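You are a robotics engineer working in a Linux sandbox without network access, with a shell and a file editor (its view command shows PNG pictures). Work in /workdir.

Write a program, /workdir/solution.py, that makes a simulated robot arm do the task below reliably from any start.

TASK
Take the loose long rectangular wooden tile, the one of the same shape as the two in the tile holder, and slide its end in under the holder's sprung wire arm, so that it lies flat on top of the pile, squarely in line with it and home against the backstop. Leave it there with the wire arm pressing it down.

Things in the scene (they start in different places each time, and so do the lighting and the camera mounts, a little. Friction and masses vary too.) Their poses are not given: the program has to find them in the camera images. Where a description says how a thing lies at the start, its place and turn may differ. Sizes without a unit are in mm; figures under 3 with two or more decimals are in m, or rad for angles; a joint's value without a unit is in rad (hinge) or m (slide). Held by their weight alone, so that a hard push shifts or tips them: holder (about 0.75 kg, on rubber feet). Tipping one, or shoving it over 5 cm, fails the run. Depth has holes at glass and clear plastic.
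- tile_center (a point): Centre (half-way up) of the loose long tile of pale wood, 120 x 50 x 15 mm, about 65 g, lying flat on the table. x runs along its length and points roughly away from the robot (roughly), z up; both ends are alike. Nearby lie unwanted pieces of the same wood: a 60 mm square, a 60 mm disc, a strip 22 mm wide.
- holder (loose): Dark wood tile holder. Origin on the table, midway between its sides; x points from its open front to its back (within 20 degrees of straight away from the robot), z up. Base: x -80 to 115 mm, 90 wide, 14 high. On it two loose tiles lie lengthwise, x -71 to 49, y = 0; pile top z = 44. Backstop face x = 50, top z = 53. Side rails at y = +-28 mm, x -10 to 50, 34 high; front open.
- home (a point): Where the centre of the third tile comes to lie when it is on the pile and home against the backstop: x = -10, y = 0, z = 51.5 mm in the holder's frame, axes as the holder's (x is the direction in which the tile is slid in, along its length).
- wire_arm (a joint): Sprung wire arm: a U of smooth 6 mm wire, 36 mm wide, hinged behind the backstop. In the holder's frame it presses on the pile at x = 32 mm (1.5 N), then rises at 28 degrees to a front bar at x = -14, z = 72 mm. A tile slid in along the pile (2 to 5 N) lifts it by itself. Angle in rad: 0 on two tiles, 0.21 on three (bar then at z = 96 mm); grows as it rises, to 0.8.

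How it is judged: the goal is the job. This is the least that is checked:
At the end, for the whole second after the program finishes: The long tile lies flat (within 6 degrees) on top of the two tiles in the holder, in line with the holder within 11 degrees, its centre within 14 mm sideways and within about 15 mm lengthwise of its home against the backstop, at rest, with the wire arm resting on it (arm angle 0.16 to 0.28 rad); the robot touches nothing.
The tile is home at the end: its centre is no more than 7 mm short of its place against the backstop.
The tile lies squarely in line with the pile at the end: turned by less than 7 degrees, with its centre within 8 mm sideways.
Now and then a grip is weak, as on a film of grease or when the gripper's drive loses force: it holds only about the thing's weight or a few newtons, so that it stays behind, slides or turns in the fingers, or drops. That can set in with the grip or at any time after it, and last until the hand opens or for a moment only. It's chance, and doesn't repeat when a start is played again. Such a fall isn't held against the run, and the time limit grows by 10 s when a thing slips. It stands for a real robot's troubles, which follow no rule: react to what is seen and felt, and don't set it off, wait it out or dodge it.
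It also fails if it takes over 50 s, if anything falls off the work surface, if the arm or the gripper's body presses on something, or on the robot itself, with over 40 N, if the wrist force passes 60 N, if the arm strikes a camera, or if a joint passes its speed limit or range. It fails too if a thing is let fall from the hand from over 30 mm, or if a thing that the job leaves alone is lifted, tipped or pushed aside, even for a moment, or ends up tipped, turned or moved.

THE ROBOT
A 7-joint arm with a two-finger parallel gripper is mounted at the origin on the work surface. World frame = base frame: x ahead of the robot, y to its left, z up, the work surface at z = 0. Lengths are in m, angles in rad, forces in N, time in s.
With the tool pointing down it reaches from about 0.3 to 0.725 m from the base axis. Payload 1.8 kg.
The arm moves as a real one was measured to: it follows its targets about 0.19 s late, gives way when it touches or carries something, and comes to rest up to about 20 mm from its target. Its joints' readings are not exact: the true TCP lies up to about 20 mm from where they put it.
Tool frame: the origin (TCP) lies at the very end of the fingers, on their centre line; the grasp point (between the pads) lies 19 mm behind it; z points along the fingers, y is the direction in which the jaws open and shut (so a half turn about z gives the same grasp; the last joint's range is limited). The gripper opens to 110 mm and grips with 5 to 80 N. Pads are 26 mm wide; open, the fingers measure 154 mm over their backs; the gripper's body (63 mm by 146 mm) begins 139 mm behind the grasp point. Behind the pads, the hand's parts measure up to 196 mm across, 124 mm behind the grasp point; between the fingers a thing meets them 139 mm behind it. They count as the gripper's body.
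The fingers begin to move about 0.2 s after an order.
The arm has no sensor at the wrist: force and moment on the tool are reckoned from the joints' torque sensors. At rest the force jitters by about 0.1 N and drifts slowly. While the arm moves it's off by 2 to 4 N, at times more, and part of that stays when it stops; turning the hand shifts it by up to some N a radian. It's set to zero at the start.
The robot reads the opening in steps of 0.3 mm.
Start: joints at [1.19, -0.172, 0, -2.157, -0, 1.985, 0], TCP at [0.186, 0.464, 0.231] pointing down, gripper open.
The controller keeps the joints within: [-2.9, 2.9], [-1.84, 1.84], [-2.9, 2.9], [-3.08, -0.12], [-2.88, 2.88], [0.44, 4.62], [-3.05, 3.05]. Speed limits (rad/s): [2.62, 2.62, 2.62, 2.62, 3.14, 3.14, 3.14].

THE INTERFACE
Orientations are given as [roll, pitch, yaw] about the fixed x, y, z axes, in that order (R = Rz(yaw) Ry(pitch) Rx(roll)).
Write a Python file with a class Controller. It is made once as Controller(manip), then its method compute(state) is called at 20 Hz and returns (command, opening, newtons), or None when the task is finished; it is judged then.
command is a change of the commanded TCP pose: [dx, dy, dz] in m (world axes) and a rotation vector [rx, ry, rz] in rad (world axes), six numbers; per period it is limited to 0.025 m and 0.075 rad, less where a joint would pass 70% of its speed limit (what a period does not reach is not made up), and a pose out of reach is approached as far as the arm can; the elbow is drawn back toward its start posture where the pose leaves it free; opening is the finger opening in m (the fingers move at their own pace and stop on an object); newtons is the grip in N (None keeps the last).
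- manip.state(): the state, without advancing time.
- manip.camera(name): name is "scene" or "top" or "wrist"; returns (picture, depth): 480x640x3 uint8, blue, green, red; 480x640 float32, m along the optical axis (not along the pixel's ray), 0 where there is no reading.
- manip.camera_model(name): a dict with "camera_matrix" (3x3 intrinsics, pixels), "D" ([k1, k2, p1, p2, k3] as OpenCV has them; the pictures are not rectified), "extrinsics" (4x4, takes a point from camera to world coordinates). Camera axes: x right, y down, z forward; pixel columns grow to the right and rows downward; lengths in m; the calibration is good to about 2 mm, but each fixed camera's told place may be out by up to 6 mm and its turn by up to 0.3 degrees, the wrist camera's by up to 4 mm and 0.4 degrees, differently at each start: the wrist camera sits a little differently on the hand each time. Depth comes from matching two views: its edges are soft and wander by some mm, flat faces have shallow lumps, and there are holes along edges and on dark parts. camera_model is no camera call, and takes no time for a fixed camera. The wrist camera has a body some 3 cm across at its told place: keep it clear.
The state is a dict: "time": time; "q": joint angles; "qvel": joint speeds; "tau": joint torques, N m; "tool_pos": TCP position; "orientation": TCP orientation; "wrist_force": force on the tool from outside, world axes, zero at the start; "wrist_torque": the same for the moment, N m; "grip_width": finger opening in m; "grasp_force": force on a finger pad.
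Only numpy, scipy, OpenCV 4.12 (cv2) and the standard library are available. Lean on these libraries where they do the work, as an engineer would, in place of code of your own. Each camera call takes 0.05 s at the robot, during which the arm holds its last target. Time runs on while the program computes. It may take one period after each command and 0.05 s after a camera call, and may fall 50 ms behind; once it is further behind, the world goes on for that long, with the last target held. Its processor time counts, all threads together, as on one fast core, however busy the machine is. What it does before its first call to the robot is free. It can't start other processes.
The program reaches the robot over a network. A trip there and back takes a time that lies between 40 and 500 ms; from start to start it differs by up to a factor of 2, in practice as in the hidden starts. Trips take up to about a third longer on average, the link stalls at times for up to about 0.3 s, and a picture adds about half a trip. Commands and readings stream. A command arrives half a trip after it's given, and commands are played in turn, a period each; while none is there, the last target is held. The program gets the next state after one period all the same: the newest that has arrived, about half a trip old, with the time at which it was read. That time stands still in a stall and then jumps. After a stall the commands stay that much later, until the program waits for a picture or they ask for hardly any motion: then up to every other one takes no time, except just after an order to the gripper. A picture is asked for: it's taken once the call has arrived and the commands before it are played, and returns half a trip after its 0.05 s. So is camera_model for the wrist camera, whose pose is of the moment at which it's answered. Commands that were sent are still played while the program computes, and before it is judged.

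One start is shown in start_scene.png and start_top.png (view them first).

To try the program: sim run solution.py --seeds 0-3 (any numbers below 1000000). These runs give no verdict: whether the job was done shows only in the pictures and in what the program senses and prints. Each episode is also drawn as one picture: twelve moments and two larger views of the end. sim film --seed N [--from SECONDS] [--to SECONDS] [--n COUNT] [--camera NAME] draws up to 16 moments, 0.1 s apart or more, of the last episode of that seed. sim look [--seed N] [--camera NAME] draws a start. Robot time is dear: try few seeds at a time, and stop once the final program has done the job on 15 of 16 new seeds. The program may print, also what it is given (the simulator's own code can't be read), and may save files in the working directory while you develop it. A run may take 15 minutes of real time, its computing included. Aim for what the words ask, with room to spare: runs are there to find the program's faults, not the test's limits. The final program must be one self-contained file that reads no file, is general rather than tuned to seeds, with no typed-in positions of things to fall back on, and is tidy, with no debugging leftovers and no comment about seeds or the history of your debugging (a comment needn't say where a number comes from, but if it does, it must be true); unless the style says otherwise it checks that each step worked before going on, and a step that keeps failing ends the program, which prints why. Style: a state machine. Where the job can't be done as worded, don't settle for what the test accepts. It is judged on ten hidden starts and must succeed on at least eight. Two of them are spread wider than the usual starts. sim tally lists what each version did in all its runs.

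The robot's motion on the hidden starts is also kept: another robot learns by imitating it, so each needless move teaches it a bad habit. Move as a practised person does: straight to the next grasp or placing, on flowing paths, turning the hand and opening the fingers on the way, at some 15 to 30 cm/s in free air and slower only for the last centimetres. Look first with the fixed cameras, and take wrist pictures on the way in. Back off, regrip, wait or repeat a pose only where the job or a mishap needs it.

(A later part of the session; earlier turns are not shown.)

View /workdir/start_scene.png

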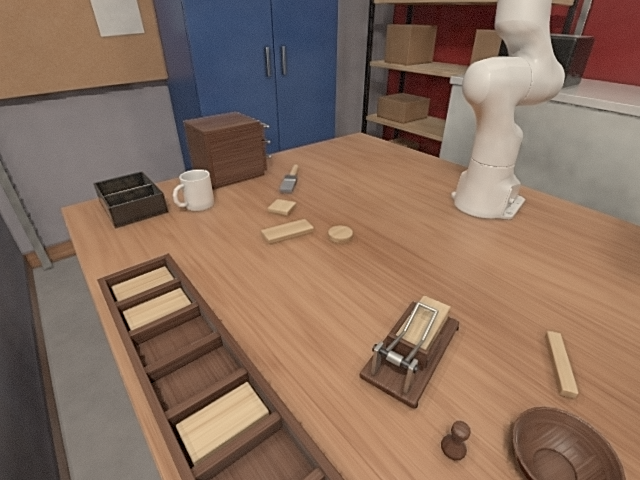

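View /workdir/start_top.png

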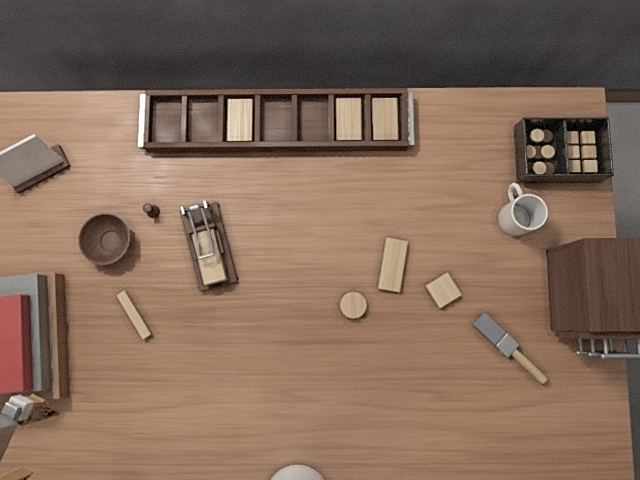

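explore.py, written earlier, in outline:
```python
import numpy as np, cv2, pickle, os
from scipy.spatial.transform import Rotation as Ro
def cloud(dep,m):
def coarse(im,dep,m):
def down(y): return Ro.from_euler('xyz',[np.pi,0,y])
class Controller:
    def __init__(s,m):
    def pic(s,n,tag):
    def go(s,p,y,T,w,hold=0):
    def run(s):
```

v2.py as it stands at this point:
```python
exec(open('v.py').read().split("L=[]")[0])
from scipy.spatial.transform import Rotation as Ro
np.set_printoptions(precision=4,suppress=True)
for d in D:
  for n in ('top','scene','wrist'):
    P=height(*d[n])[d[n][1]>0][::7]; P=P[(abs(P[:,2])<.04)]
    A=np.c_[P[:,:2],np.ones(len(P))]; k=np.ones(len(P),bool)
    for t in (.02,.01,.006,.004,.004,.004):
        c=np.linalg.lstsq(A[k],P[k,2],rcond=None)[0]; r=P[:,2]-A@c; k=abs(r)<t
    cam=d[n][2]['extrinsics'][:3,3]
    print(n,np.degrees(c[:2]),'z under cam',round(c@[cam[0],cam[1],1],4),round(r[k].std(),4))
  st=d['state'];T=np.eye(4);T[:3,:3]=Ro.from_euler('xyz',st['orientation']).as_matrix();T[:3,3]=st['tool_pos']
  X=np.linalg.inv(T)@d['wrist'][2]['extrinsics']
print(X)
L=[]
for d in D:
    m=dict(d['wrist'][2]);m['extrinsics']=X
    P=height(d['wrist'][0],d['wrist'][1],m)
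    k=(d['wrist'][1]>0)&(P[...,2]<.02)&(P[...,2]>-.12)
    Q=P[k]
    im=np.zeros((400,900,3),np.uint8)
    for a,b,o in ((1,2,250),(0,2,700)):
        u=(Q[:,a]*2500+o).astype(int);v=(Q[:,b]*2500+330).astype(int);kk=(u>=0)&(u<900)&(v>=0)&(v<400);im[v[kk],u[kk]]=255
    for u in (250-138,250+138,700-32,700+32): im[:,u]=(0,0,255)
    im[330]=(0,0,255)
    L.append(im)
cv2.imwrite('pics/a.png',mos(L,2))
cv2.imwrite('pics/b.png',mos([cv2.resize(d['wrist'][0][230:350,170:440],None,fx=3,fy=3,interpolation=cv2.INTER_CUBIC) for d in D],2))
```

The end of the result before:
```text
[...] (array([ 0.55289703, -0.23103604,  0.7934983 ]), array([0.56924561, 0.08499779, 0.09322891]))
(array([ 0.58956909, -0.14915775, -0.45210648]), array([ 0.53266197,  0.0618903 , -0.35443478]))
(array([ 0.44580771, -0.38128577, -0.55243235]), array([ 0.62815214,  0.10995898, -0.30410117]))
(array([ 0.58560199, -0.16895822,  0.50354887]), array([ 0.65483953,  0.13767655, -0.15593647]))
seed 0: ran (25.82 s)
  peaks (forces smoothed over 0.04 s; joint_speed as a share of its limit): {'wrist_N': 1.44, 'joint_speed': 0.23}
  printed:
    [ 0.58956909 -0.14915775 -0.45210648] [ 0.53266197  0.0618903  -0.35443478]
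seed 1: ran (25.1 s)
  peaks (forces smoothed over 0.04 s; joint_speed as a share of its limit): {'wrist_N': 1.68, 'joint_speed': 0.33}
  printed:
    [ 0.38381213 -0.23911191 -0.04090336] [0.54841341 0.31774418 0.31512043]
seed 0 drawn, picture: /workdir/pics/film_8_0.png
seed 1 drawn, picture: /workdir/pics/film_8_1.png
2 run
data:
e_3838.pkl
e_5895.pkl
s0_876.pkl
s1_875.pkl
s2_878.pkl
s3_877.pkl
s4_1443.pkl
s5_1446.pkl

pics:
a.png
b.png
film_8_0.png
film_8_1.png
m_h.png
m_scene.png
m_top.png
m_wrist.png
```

```bash
cd /workdir; cat > v3.py <<'E'
import pickle,glob,cv2,numpy as np
import matplotlib; matplotlib.use('Agg'); import matplotlib.pyplot as plt
from explore import *
np.set_printoptions(precision=4,suppress=True,linewidth=200)
def mos(L,c): return np.vstack([np.hstack(L[i:i+c]) for i in range(0,len(L),c)])
fig,ax=plt.subplots(4,2,figsize=(20,14));L=[]
for j,f in enumerate(sorted(glob.glob('data/e_*'))):
    log,pics,t,h=pickle.load(open(f,'rb'))
    T=np.array([l[2]['time'] for l in log]);C=np.array([l[0] for l in log]);P=np.array([l[2]['tool_pos'] for l in log])
    ax[0,j].plot(C,'--');ax[0,j].set_prop_cycle(None);ax[0,j].plot(P)
    ax[1,j].plot((P[7:]-C[:-7])*1e3);ax[1,j].grid()
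    E=np.array([(Ro.from_euler('xyz',l[2]['orientation'])*down(l0[1]).inv()).as_rotvec() for l,l0 in zip(log[7:],log)])
    ax[2,j].plot(np.degrees(E));ax[2,j].grid()
    ax[3,j].plot([l[2]['wrist_force'] for l in log])
    for p in pics[1:]:
        E=p['mod']['extrinsics'];Q=(cloud(p['dep'],p['mod'])@E[:3,:3].T+E[:3,3])[p['dep']>0][::7];Q=Q[abs(Q[:,2])<.03]
        A=np.c_[Q[:,:2],np.ones(len(Q))];k=np.ones(len(Q),bool)
        for tt in (.02,.01,.006,.004,.003,.003):
            c=np.linalg.lstsq(A[k],Q[k,2],rcond=None)[0]; r=Q[:,2]-A@c; k=abs(r)<tt
        print(p['tag'],[round(p[k]['time'],3) for k in('st0','st','st1')],p['st0']['tool_pos'],p['st']['tool_pos'],p['st1']['tool_pos'],np.degrees(c[:2]),round(c@np.r_[p['st']['tool_pos'][:2],1],4))
    L+=[p['im'] for p in pics if p['tag'] in('t1','t2','h1','h3')]
plt.tight_layout();plt.savefig('pics/a.png',dpi=90)
cv2.imwrite('pics/b.png',mos([L[i] for i in (0,2,3,4,6,7)],3))
E
python3 v3.py
```

View /workdir/pics/a.png

View /workdir/pics/b.png

```text
Traceback (most recent call last):
  File "/workdir/v3.py", line 2, in <module>
    import matplotlib; matplotlib.use('Agg'); import matplotlib.pyplot as plt
    ^^^^^^^^^^^^^^^^^
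ModuleNotFoundError: No module named 'matplotlib'
```

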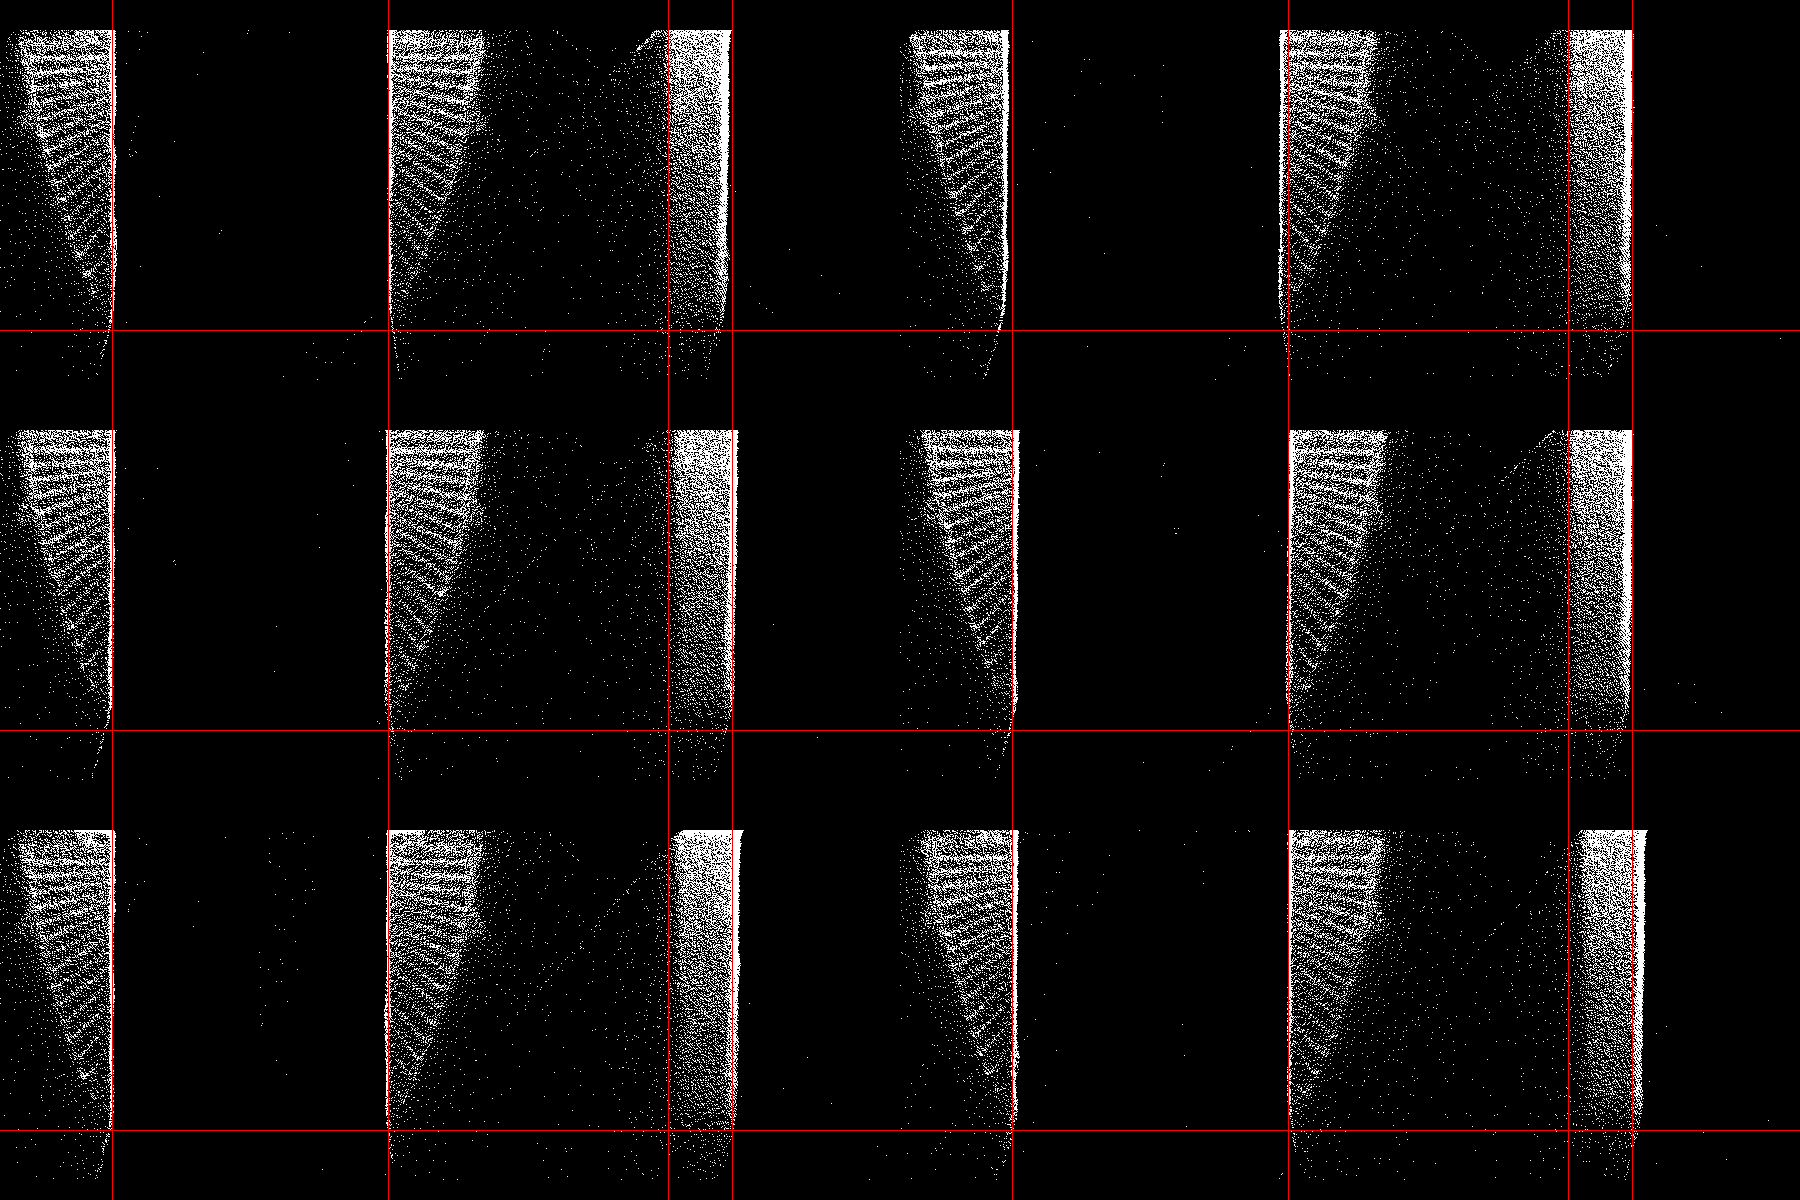

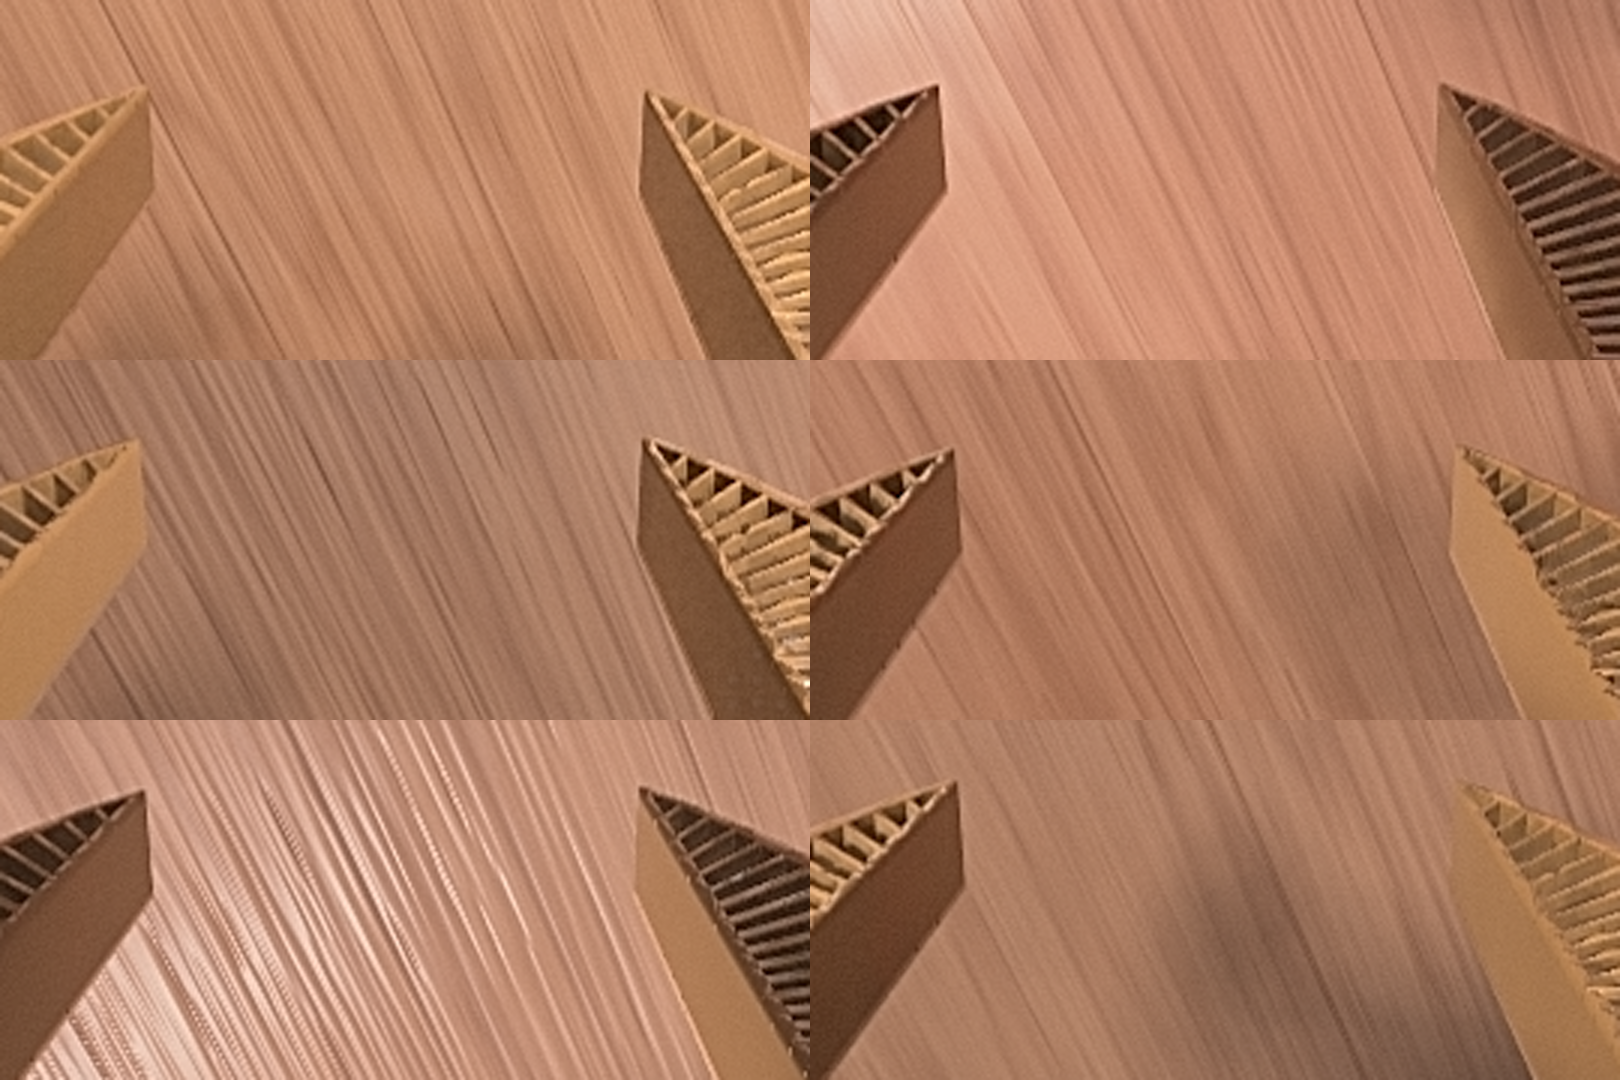

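```bash
cd /workdir; cat > pl.py <<'E'
import cv2,numpy as np
def mos(L,c):
    L=list(L)+[np.zeros_like(L[0])]*(-len(L)%c)
    return np.vstack([np.hstack(L[i:i+c]) for i in range(0,len(L),c)])
def plot(Y,title='',lim=None,W=900,H=260,X=None,marks=()):
    Y=np.asarray(Y,float).reshape(len(Y),-1);im=np.full((H,W,3),255,np.uint8)
    X=np.arange(len(Y))*.05 if X is None else np.asarray(X)
    lo,hi=lim or (np.nanmin(Y),np.nanmax(Y)+1e-9)
    fy=lambda y:(H-10-(y-lo)/(hi-lo)*(H-20));fx=lambda x:45+(x-X[0])/(X[-1]-X[0])*(W-50)
    s=10**np.floor(np.log10((hi-lo)/4));s*=[k for k in(1,2,5,10) if (hi-lo)/(s*k)<11][0]
    for y in np.arange(np.ceil(lo/s)*s,hi,s):
        cv2.line(im,(45,int(fy(y))),(W,int(fy(y))),(220,)*3);cv2.putText(im,'%.3g'%round(y,6),(0,int(fy(y))+4),0,.4,(0,0,0))
    for x in range(int(np.ceil(X[0])),int(X[-1])+1):
        cv2.line(im,(int(fx(x)),0),(int(fx(x)),H),(220,)*3);cv2.putText(im,str(x),(int(fx(x)),H-2),0,.35,(0,0,0))
    for x,t in marks:
        cv2.line(im,(int(fx(x)),0),(int(fx(x)),H),(0,160,220));cv2.putText(im,t[:6],(int(fx(x)),28),0,.35,(0,100,160))
    for k in range(Y.shape[1]):
        cv2.polylines(im,[np.c_[fx(X),fy(np.nan_to_num(Y[:,k]))].astype(np.int32)],False,[(0,0,255),(0,160,0),(255,0,0),(0,0,0),(200,0,200),(160,160,0),(0,140,255)][k%7],1,cv2.LINE_AA)
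    cv2.putText(im,title,(60,14),0,.5,(0,0,0));return im
E
cat > v3.py <<'E'
import pickle,glob
from pl import *
from explore import *
np.set_printoptions(precision=4,suppress=True,linewidth=200)
L=[];G=[]
for j,f in enumerate(sorted(glob.glob('data/e_*'))):
    log,pics,t,h=pickle.load(open(f,'rb'))
    T=np.array([l[2]['time'] for l in log]);C=np.array([l[0] for l in log]);P=np.array([l[2]['tool_pos'] for l in log])
    E=np.array([(Ro.from_euler('xyz',l[2]['orientation'])*down(l0[1]).inv()).as_rotvec() for l,l0 in zip(log[7:],log)])
    G.append(np.vstack([plot(np.c_[P,C],'pos'),plot((P[7:]-C[:-7])*1e3,'err',(-20,20)),plot(np.degrees(E),'rot'),plot([l[2]['wrist_force'] for l in log],'F'),plot(np.diff(T),'dt',(0,.5))]))
    for p in pics[1:]:
        E=p['mod']['extrinsics'];Q=(cloud(p['dep'],p['mod'])@E[:3,:3].T+E[:3,3])[p['dep']>0][::7];Q=Q[abs(Q[:,2])<.03]
        A=np.c_[Q[:,:2],np.ones(len(Q))];k=np.ones(len(Q),bool)
        for tt in (.02,.01,.006,.004,.003,.003):
            c=np.linalg.lstsq(A[k],Q[k,2],rcond=None)[0]; r=Q[:,2]-A@c; k=abs(r)<tt
        print(p['tag'],[round(p[k]['time'],3) for k in('st0','st','st1')],p['st0']['tool_pos'],p['st']['tool_pos'],p['st1']['tool_pos'],np.degrees(c[:2]),round(c@np.r_[p['st']['tool_pos'][:2],1],4))
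    L+=[p['im'] for p in pics if p['tag'] in('t1','h1','h3')]
cv2.imwrite('pics/a.png',np.hstack(G))
cv2.imwrite('pics/b.png',mos(L,3))
E
python3 v3.py
```

View /workdir/pics/a.png

View /workdir/pics/b.png

```text
w0 [0.167, 0.417, 0.542] [0.1855 0.4634 0.2297] [0.1855 0.4634 0.2297] [0.1855 0.4634 0.2297] [1.3505 0.6545] 0.0044
t0 [4.033, 4.292, 4.417] [ 0.3507 -0.227   0.1005] [ 0.3523 -0.2335  0.099 ] [ 0.3524 -0.2336  0.0989] [ 0.415  -1.2084] 0.0031
t1 [5.417, 5.675, 5.792] [ 0.3527 -0.2336  0.1001] [ 0.3527 -0.2337  0.1002] [ 0.3525 -0.234   0.1001] [ 0.4935 -1.2023] 0.0037
t2 [7.592, 7.85, 7.983] [ 0.3545 -0.2359  0.0498] [ 0.3547 -0.2359  0.0501] [ 0.3546 -0.2361  0.0502] [ 0.5383 -1.126 ] 0.0042
h1 [11.783, 12.042, 12.183] [0.4317 0.2814 0.1174] [0.4318 0.2814 0.1175] [0.4317 0.2816 0.1175] [ 1.4356 -0.1049] 0.0046
h2 [13.983, 14.225, 14.342] [0.4297 0.2797 0.0787] [0.4298 0.2796 0.0786] [0.4298 0.2796 0.0786] [ 1.4208 -0.0633] 0.0043
h3 [19.15, 19.425, 19.558] [0.5085 0.3072 0.098 ] [0.5086 0.3071 0.098 ] [0.5086 0.3071 0.098 ] [ 1.5229 -0.2334] 0.005
w0 [0.208, 0.55, 0.7] [0.1855 0.4635 0.2297] [0.1855 0.4634 0.2297] [0.1855 0.4634 0.2297] [1.1416 0.7633] 0.0069
t0 [4.2, 4.517, 4.667] [ 0.5556 -0.1345  0.1001] [ 0.5626 -0.1393  0.098 ] [ 0.5632 -0.1389  0.0981] [ 1.0869 -0.7785] 0.0072
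t1 [5.658, 5.942, 6.117] [ 0.5651 -0.1347  0.0968] [ 0.5655 -0.134   0.0964] [ 0.5656 -0.1341  0.0963] [ 0.9795 -0.9678] 0.0069
t2 [7.908, 8.217, 8.375] [ 0.5634 -0.1341  0.0469] [ 0.5634 -0.1341  0.0466] [ 0.5634 -0.1341  0.0465] [ 1.0162 -0.9249] 0.0066
h1 [12.175, 12.475, 12.625] [0.4192 0.1009 0.1172] [0.419  0.1016 0.1173] [0.419  0.1018 0.1173] [ 1.3823 -0.1172] 0.0063
h2 [14.425, 14.725, 14.892] [0.4152 0.1036 0.0793] [0.4152 0.1039 0.0794] [0.4152 0.104  0.0794] [ 1.3946 -0.0783] 0.0061
h3 [19.717, 19.992, 20.175] [0.4937 0.0818 0.0976] [0.4938 0.0816 0.0976] [0.4937 0.0815 0.0976] [ 1.4103 -0.3506] 0.0065
```

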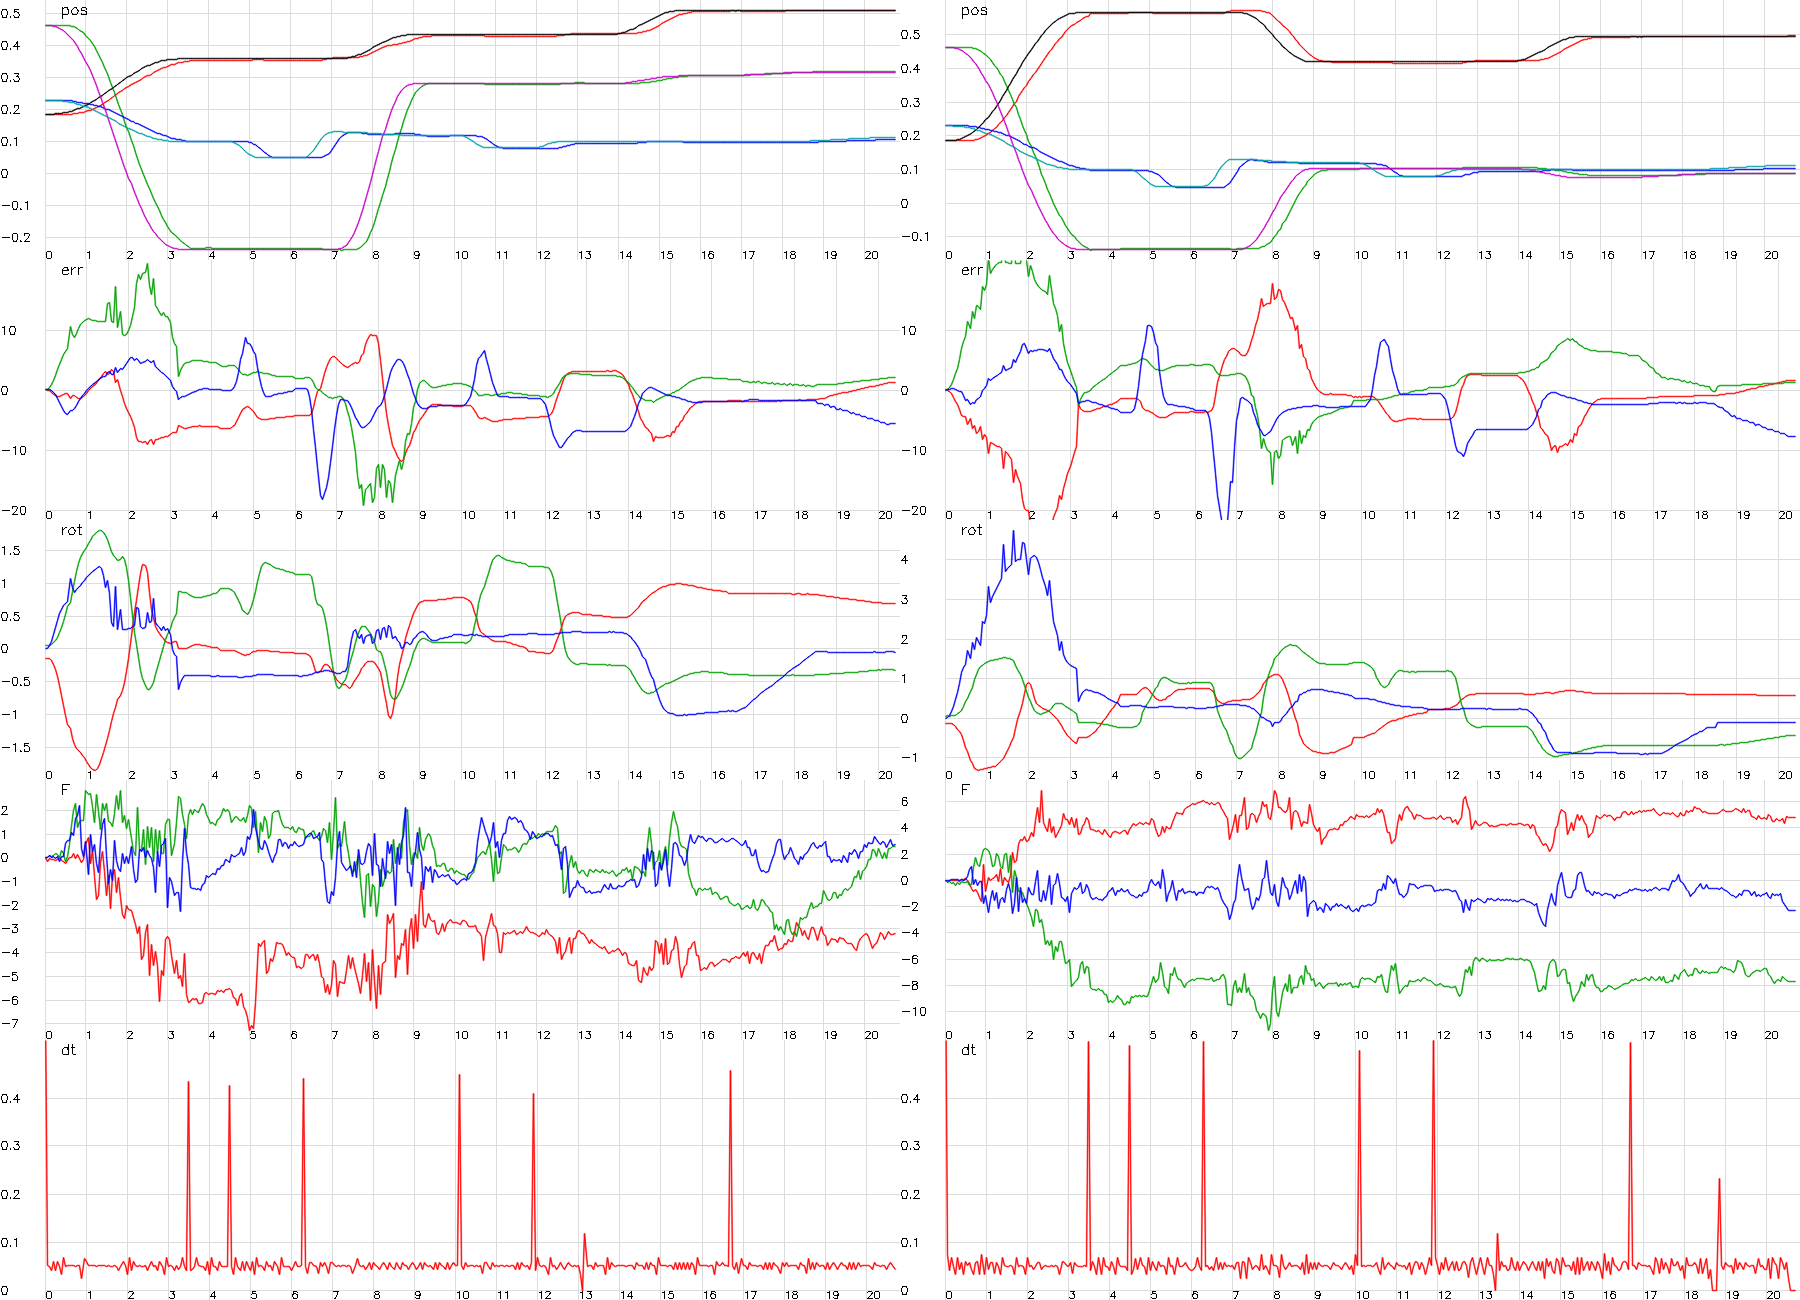

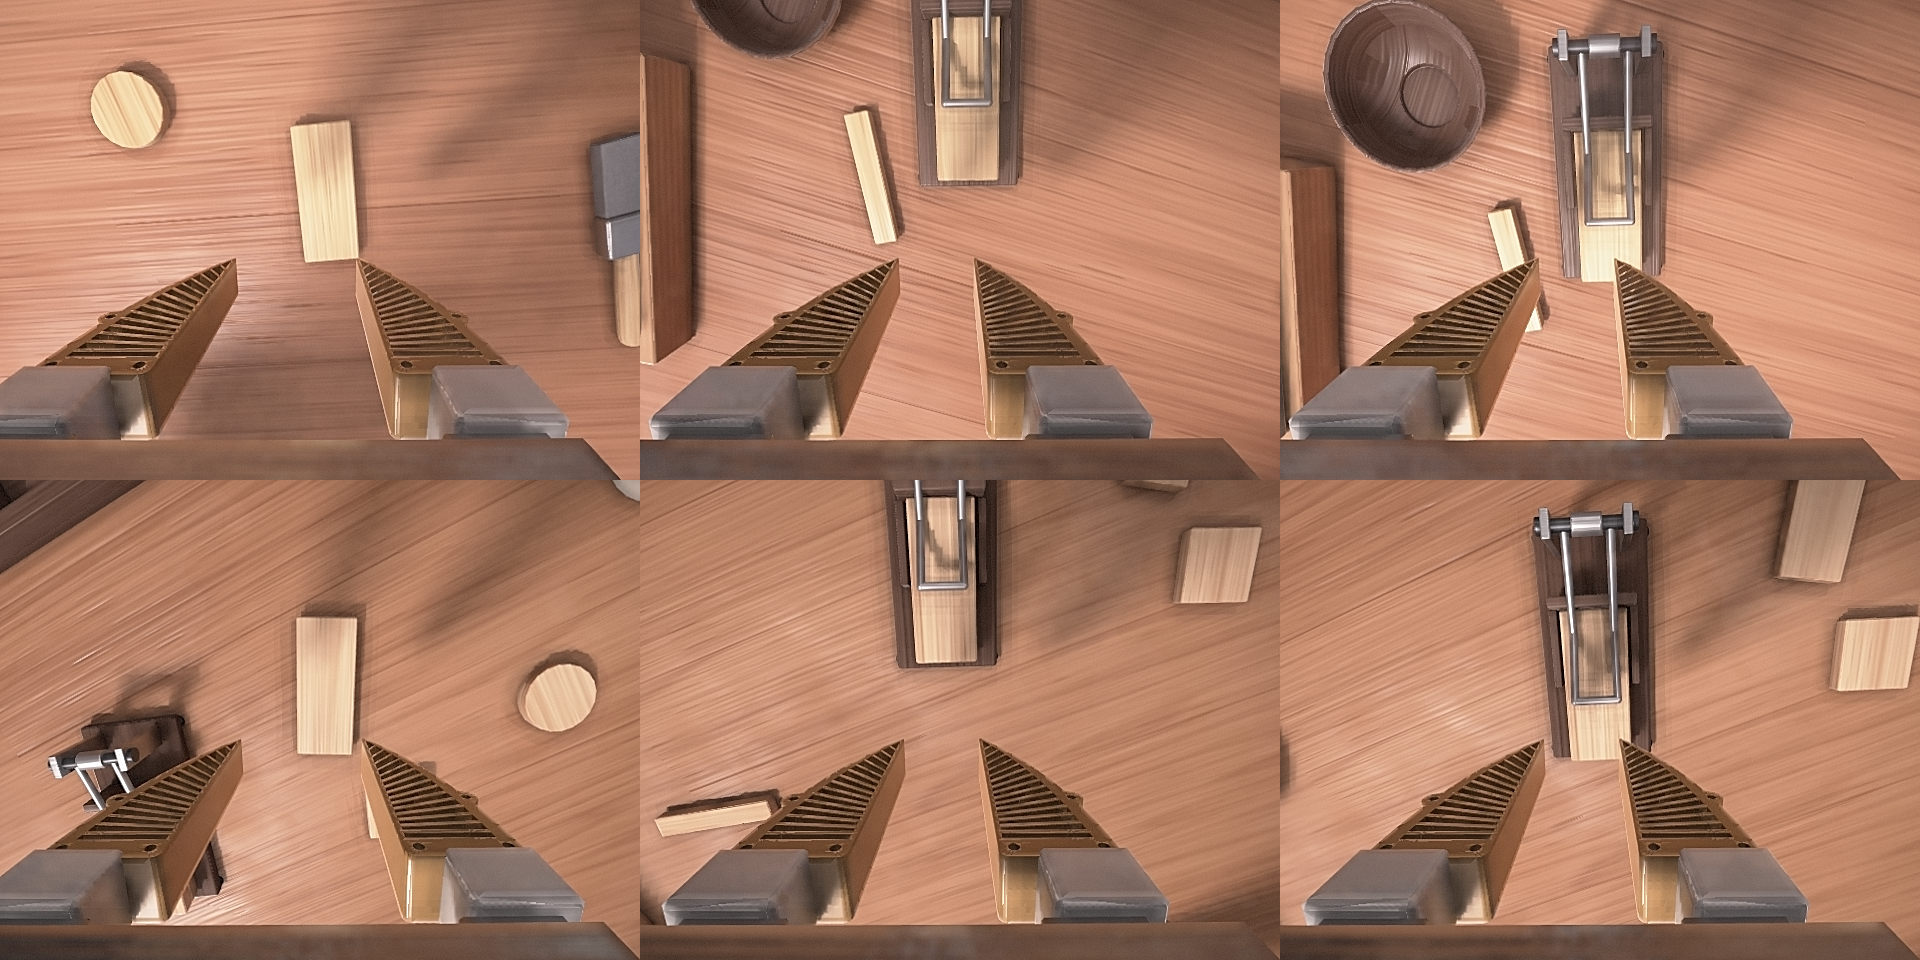

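```bash
cd /workdir; cat > kin.py <<'E'
import numpy as np
from scipy.spatial.transform import Rotation as Ro
DH=[(0,.333,0),(0,0,-1),(0,.316,1),(.0825,0,1),(-.0825,.384,-1),(0,0,1),(.088,0,1)]
def frames(q):
    T=np.eye(4);F=[]
    for (a,d,s),t in zip(DH,q):
        ca,sa=(1,0) if s==0 else (0,s);c,n=np.cos(t),np.sin(t)
        T=T@np.array([[c,-n,0,a],[n*ca,c*ca,-sa,-d*sa],[n*sa,c*sa,ca,d*ca],[0,0,0,1]]);F.append(T)
    return np.array(F)
def jac(q,p):
    F=frames(q);z=F[:,:3,2];return np.vstack([np.cross(z,p-F[:,:3,3]).T,z.T])
E
cat > v4.py <<'E'
import pickle,glob
from pl import *
from explore import *
from kin import *
np.set_printoptions(precision=4,suppress=True,linewidth=200)
G=[]
for j,f in enumerate(sorted(glob.glob('data/e_*'))):
    log,pics,t,h=pickle.load(open(f,'rb'))
    st=log[100][2];T=np.eye(4);T[:3,:3]=Ro.from_euler('xyz',st['orientation']).as_matrix();T[:3,3]=st['tool_pos']
    X=np.linalg.inv(frames(st['q'])[-1])@T;print(X)
    q0=log[0][2]['q'];q=q0.copy();QC=[]
    for l in log:
        for it in range(3):
            T=frames(q)[-1]@X;J=jac(q,T[:3,3]);e=np.r_[l[0]-T[:3,3],(down(l[1])*Ro.from_matrix(T[:3,:3]).inv()).as_rotvec()]
            Ji=np.linalg.pinv(J);q=q+Ji@e+(np.eye(7)-Ji@J)@(q0-q)*.02
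        QC.append(q)
    QC=np.array(QC);Q=np.array([l[2]['q'] for l in log]);D=[]
    for i in range(7,len(log)):
        st=log[i][2];l=log[i-7]
        e=np.r_[st['tool_pos']-l[0],(Ro.from_euler('xyz',st['orientation'])*down(l[1]).inv()).as_rotvec()]
        D.append(np.linalg.pinv(jac(st['q'],st['tool_pos']))@e)
    D=np.array(D)*1e3;V=np.array([l[2]['qvel'] for l in log])[7:]
    G.append(np.vstack([plot(np.c_[D[:,k],np.tanh(V[:,k]/.03)*10],'j%d'%(k+1),(-25,25),H=170) for k in range(7)]+[plot(Q-Q[0],'q'),plot(Q[7:]-QC[:-7],'q-qc')]))
cv2.imwrite('pics/a.png',np.hstack(G))
E
python3 v4.py
```

View /workdir/pics/a.png

```text
[[ 1.     -0.      0.      0.    ]
 [ 0.      1.     -0.     -0.    ]
 [-0.      0.      1.      0.3483]
 [ 0.      0.      0.      1.    ]]
[[ 1.     -0.     -0.     -0.    ]
 [ 0.      1.     -0.     -0.    ]
 [ 0.      0.      1.      0.3483]
 [ 0.      0.      0.      1.    ]]
```

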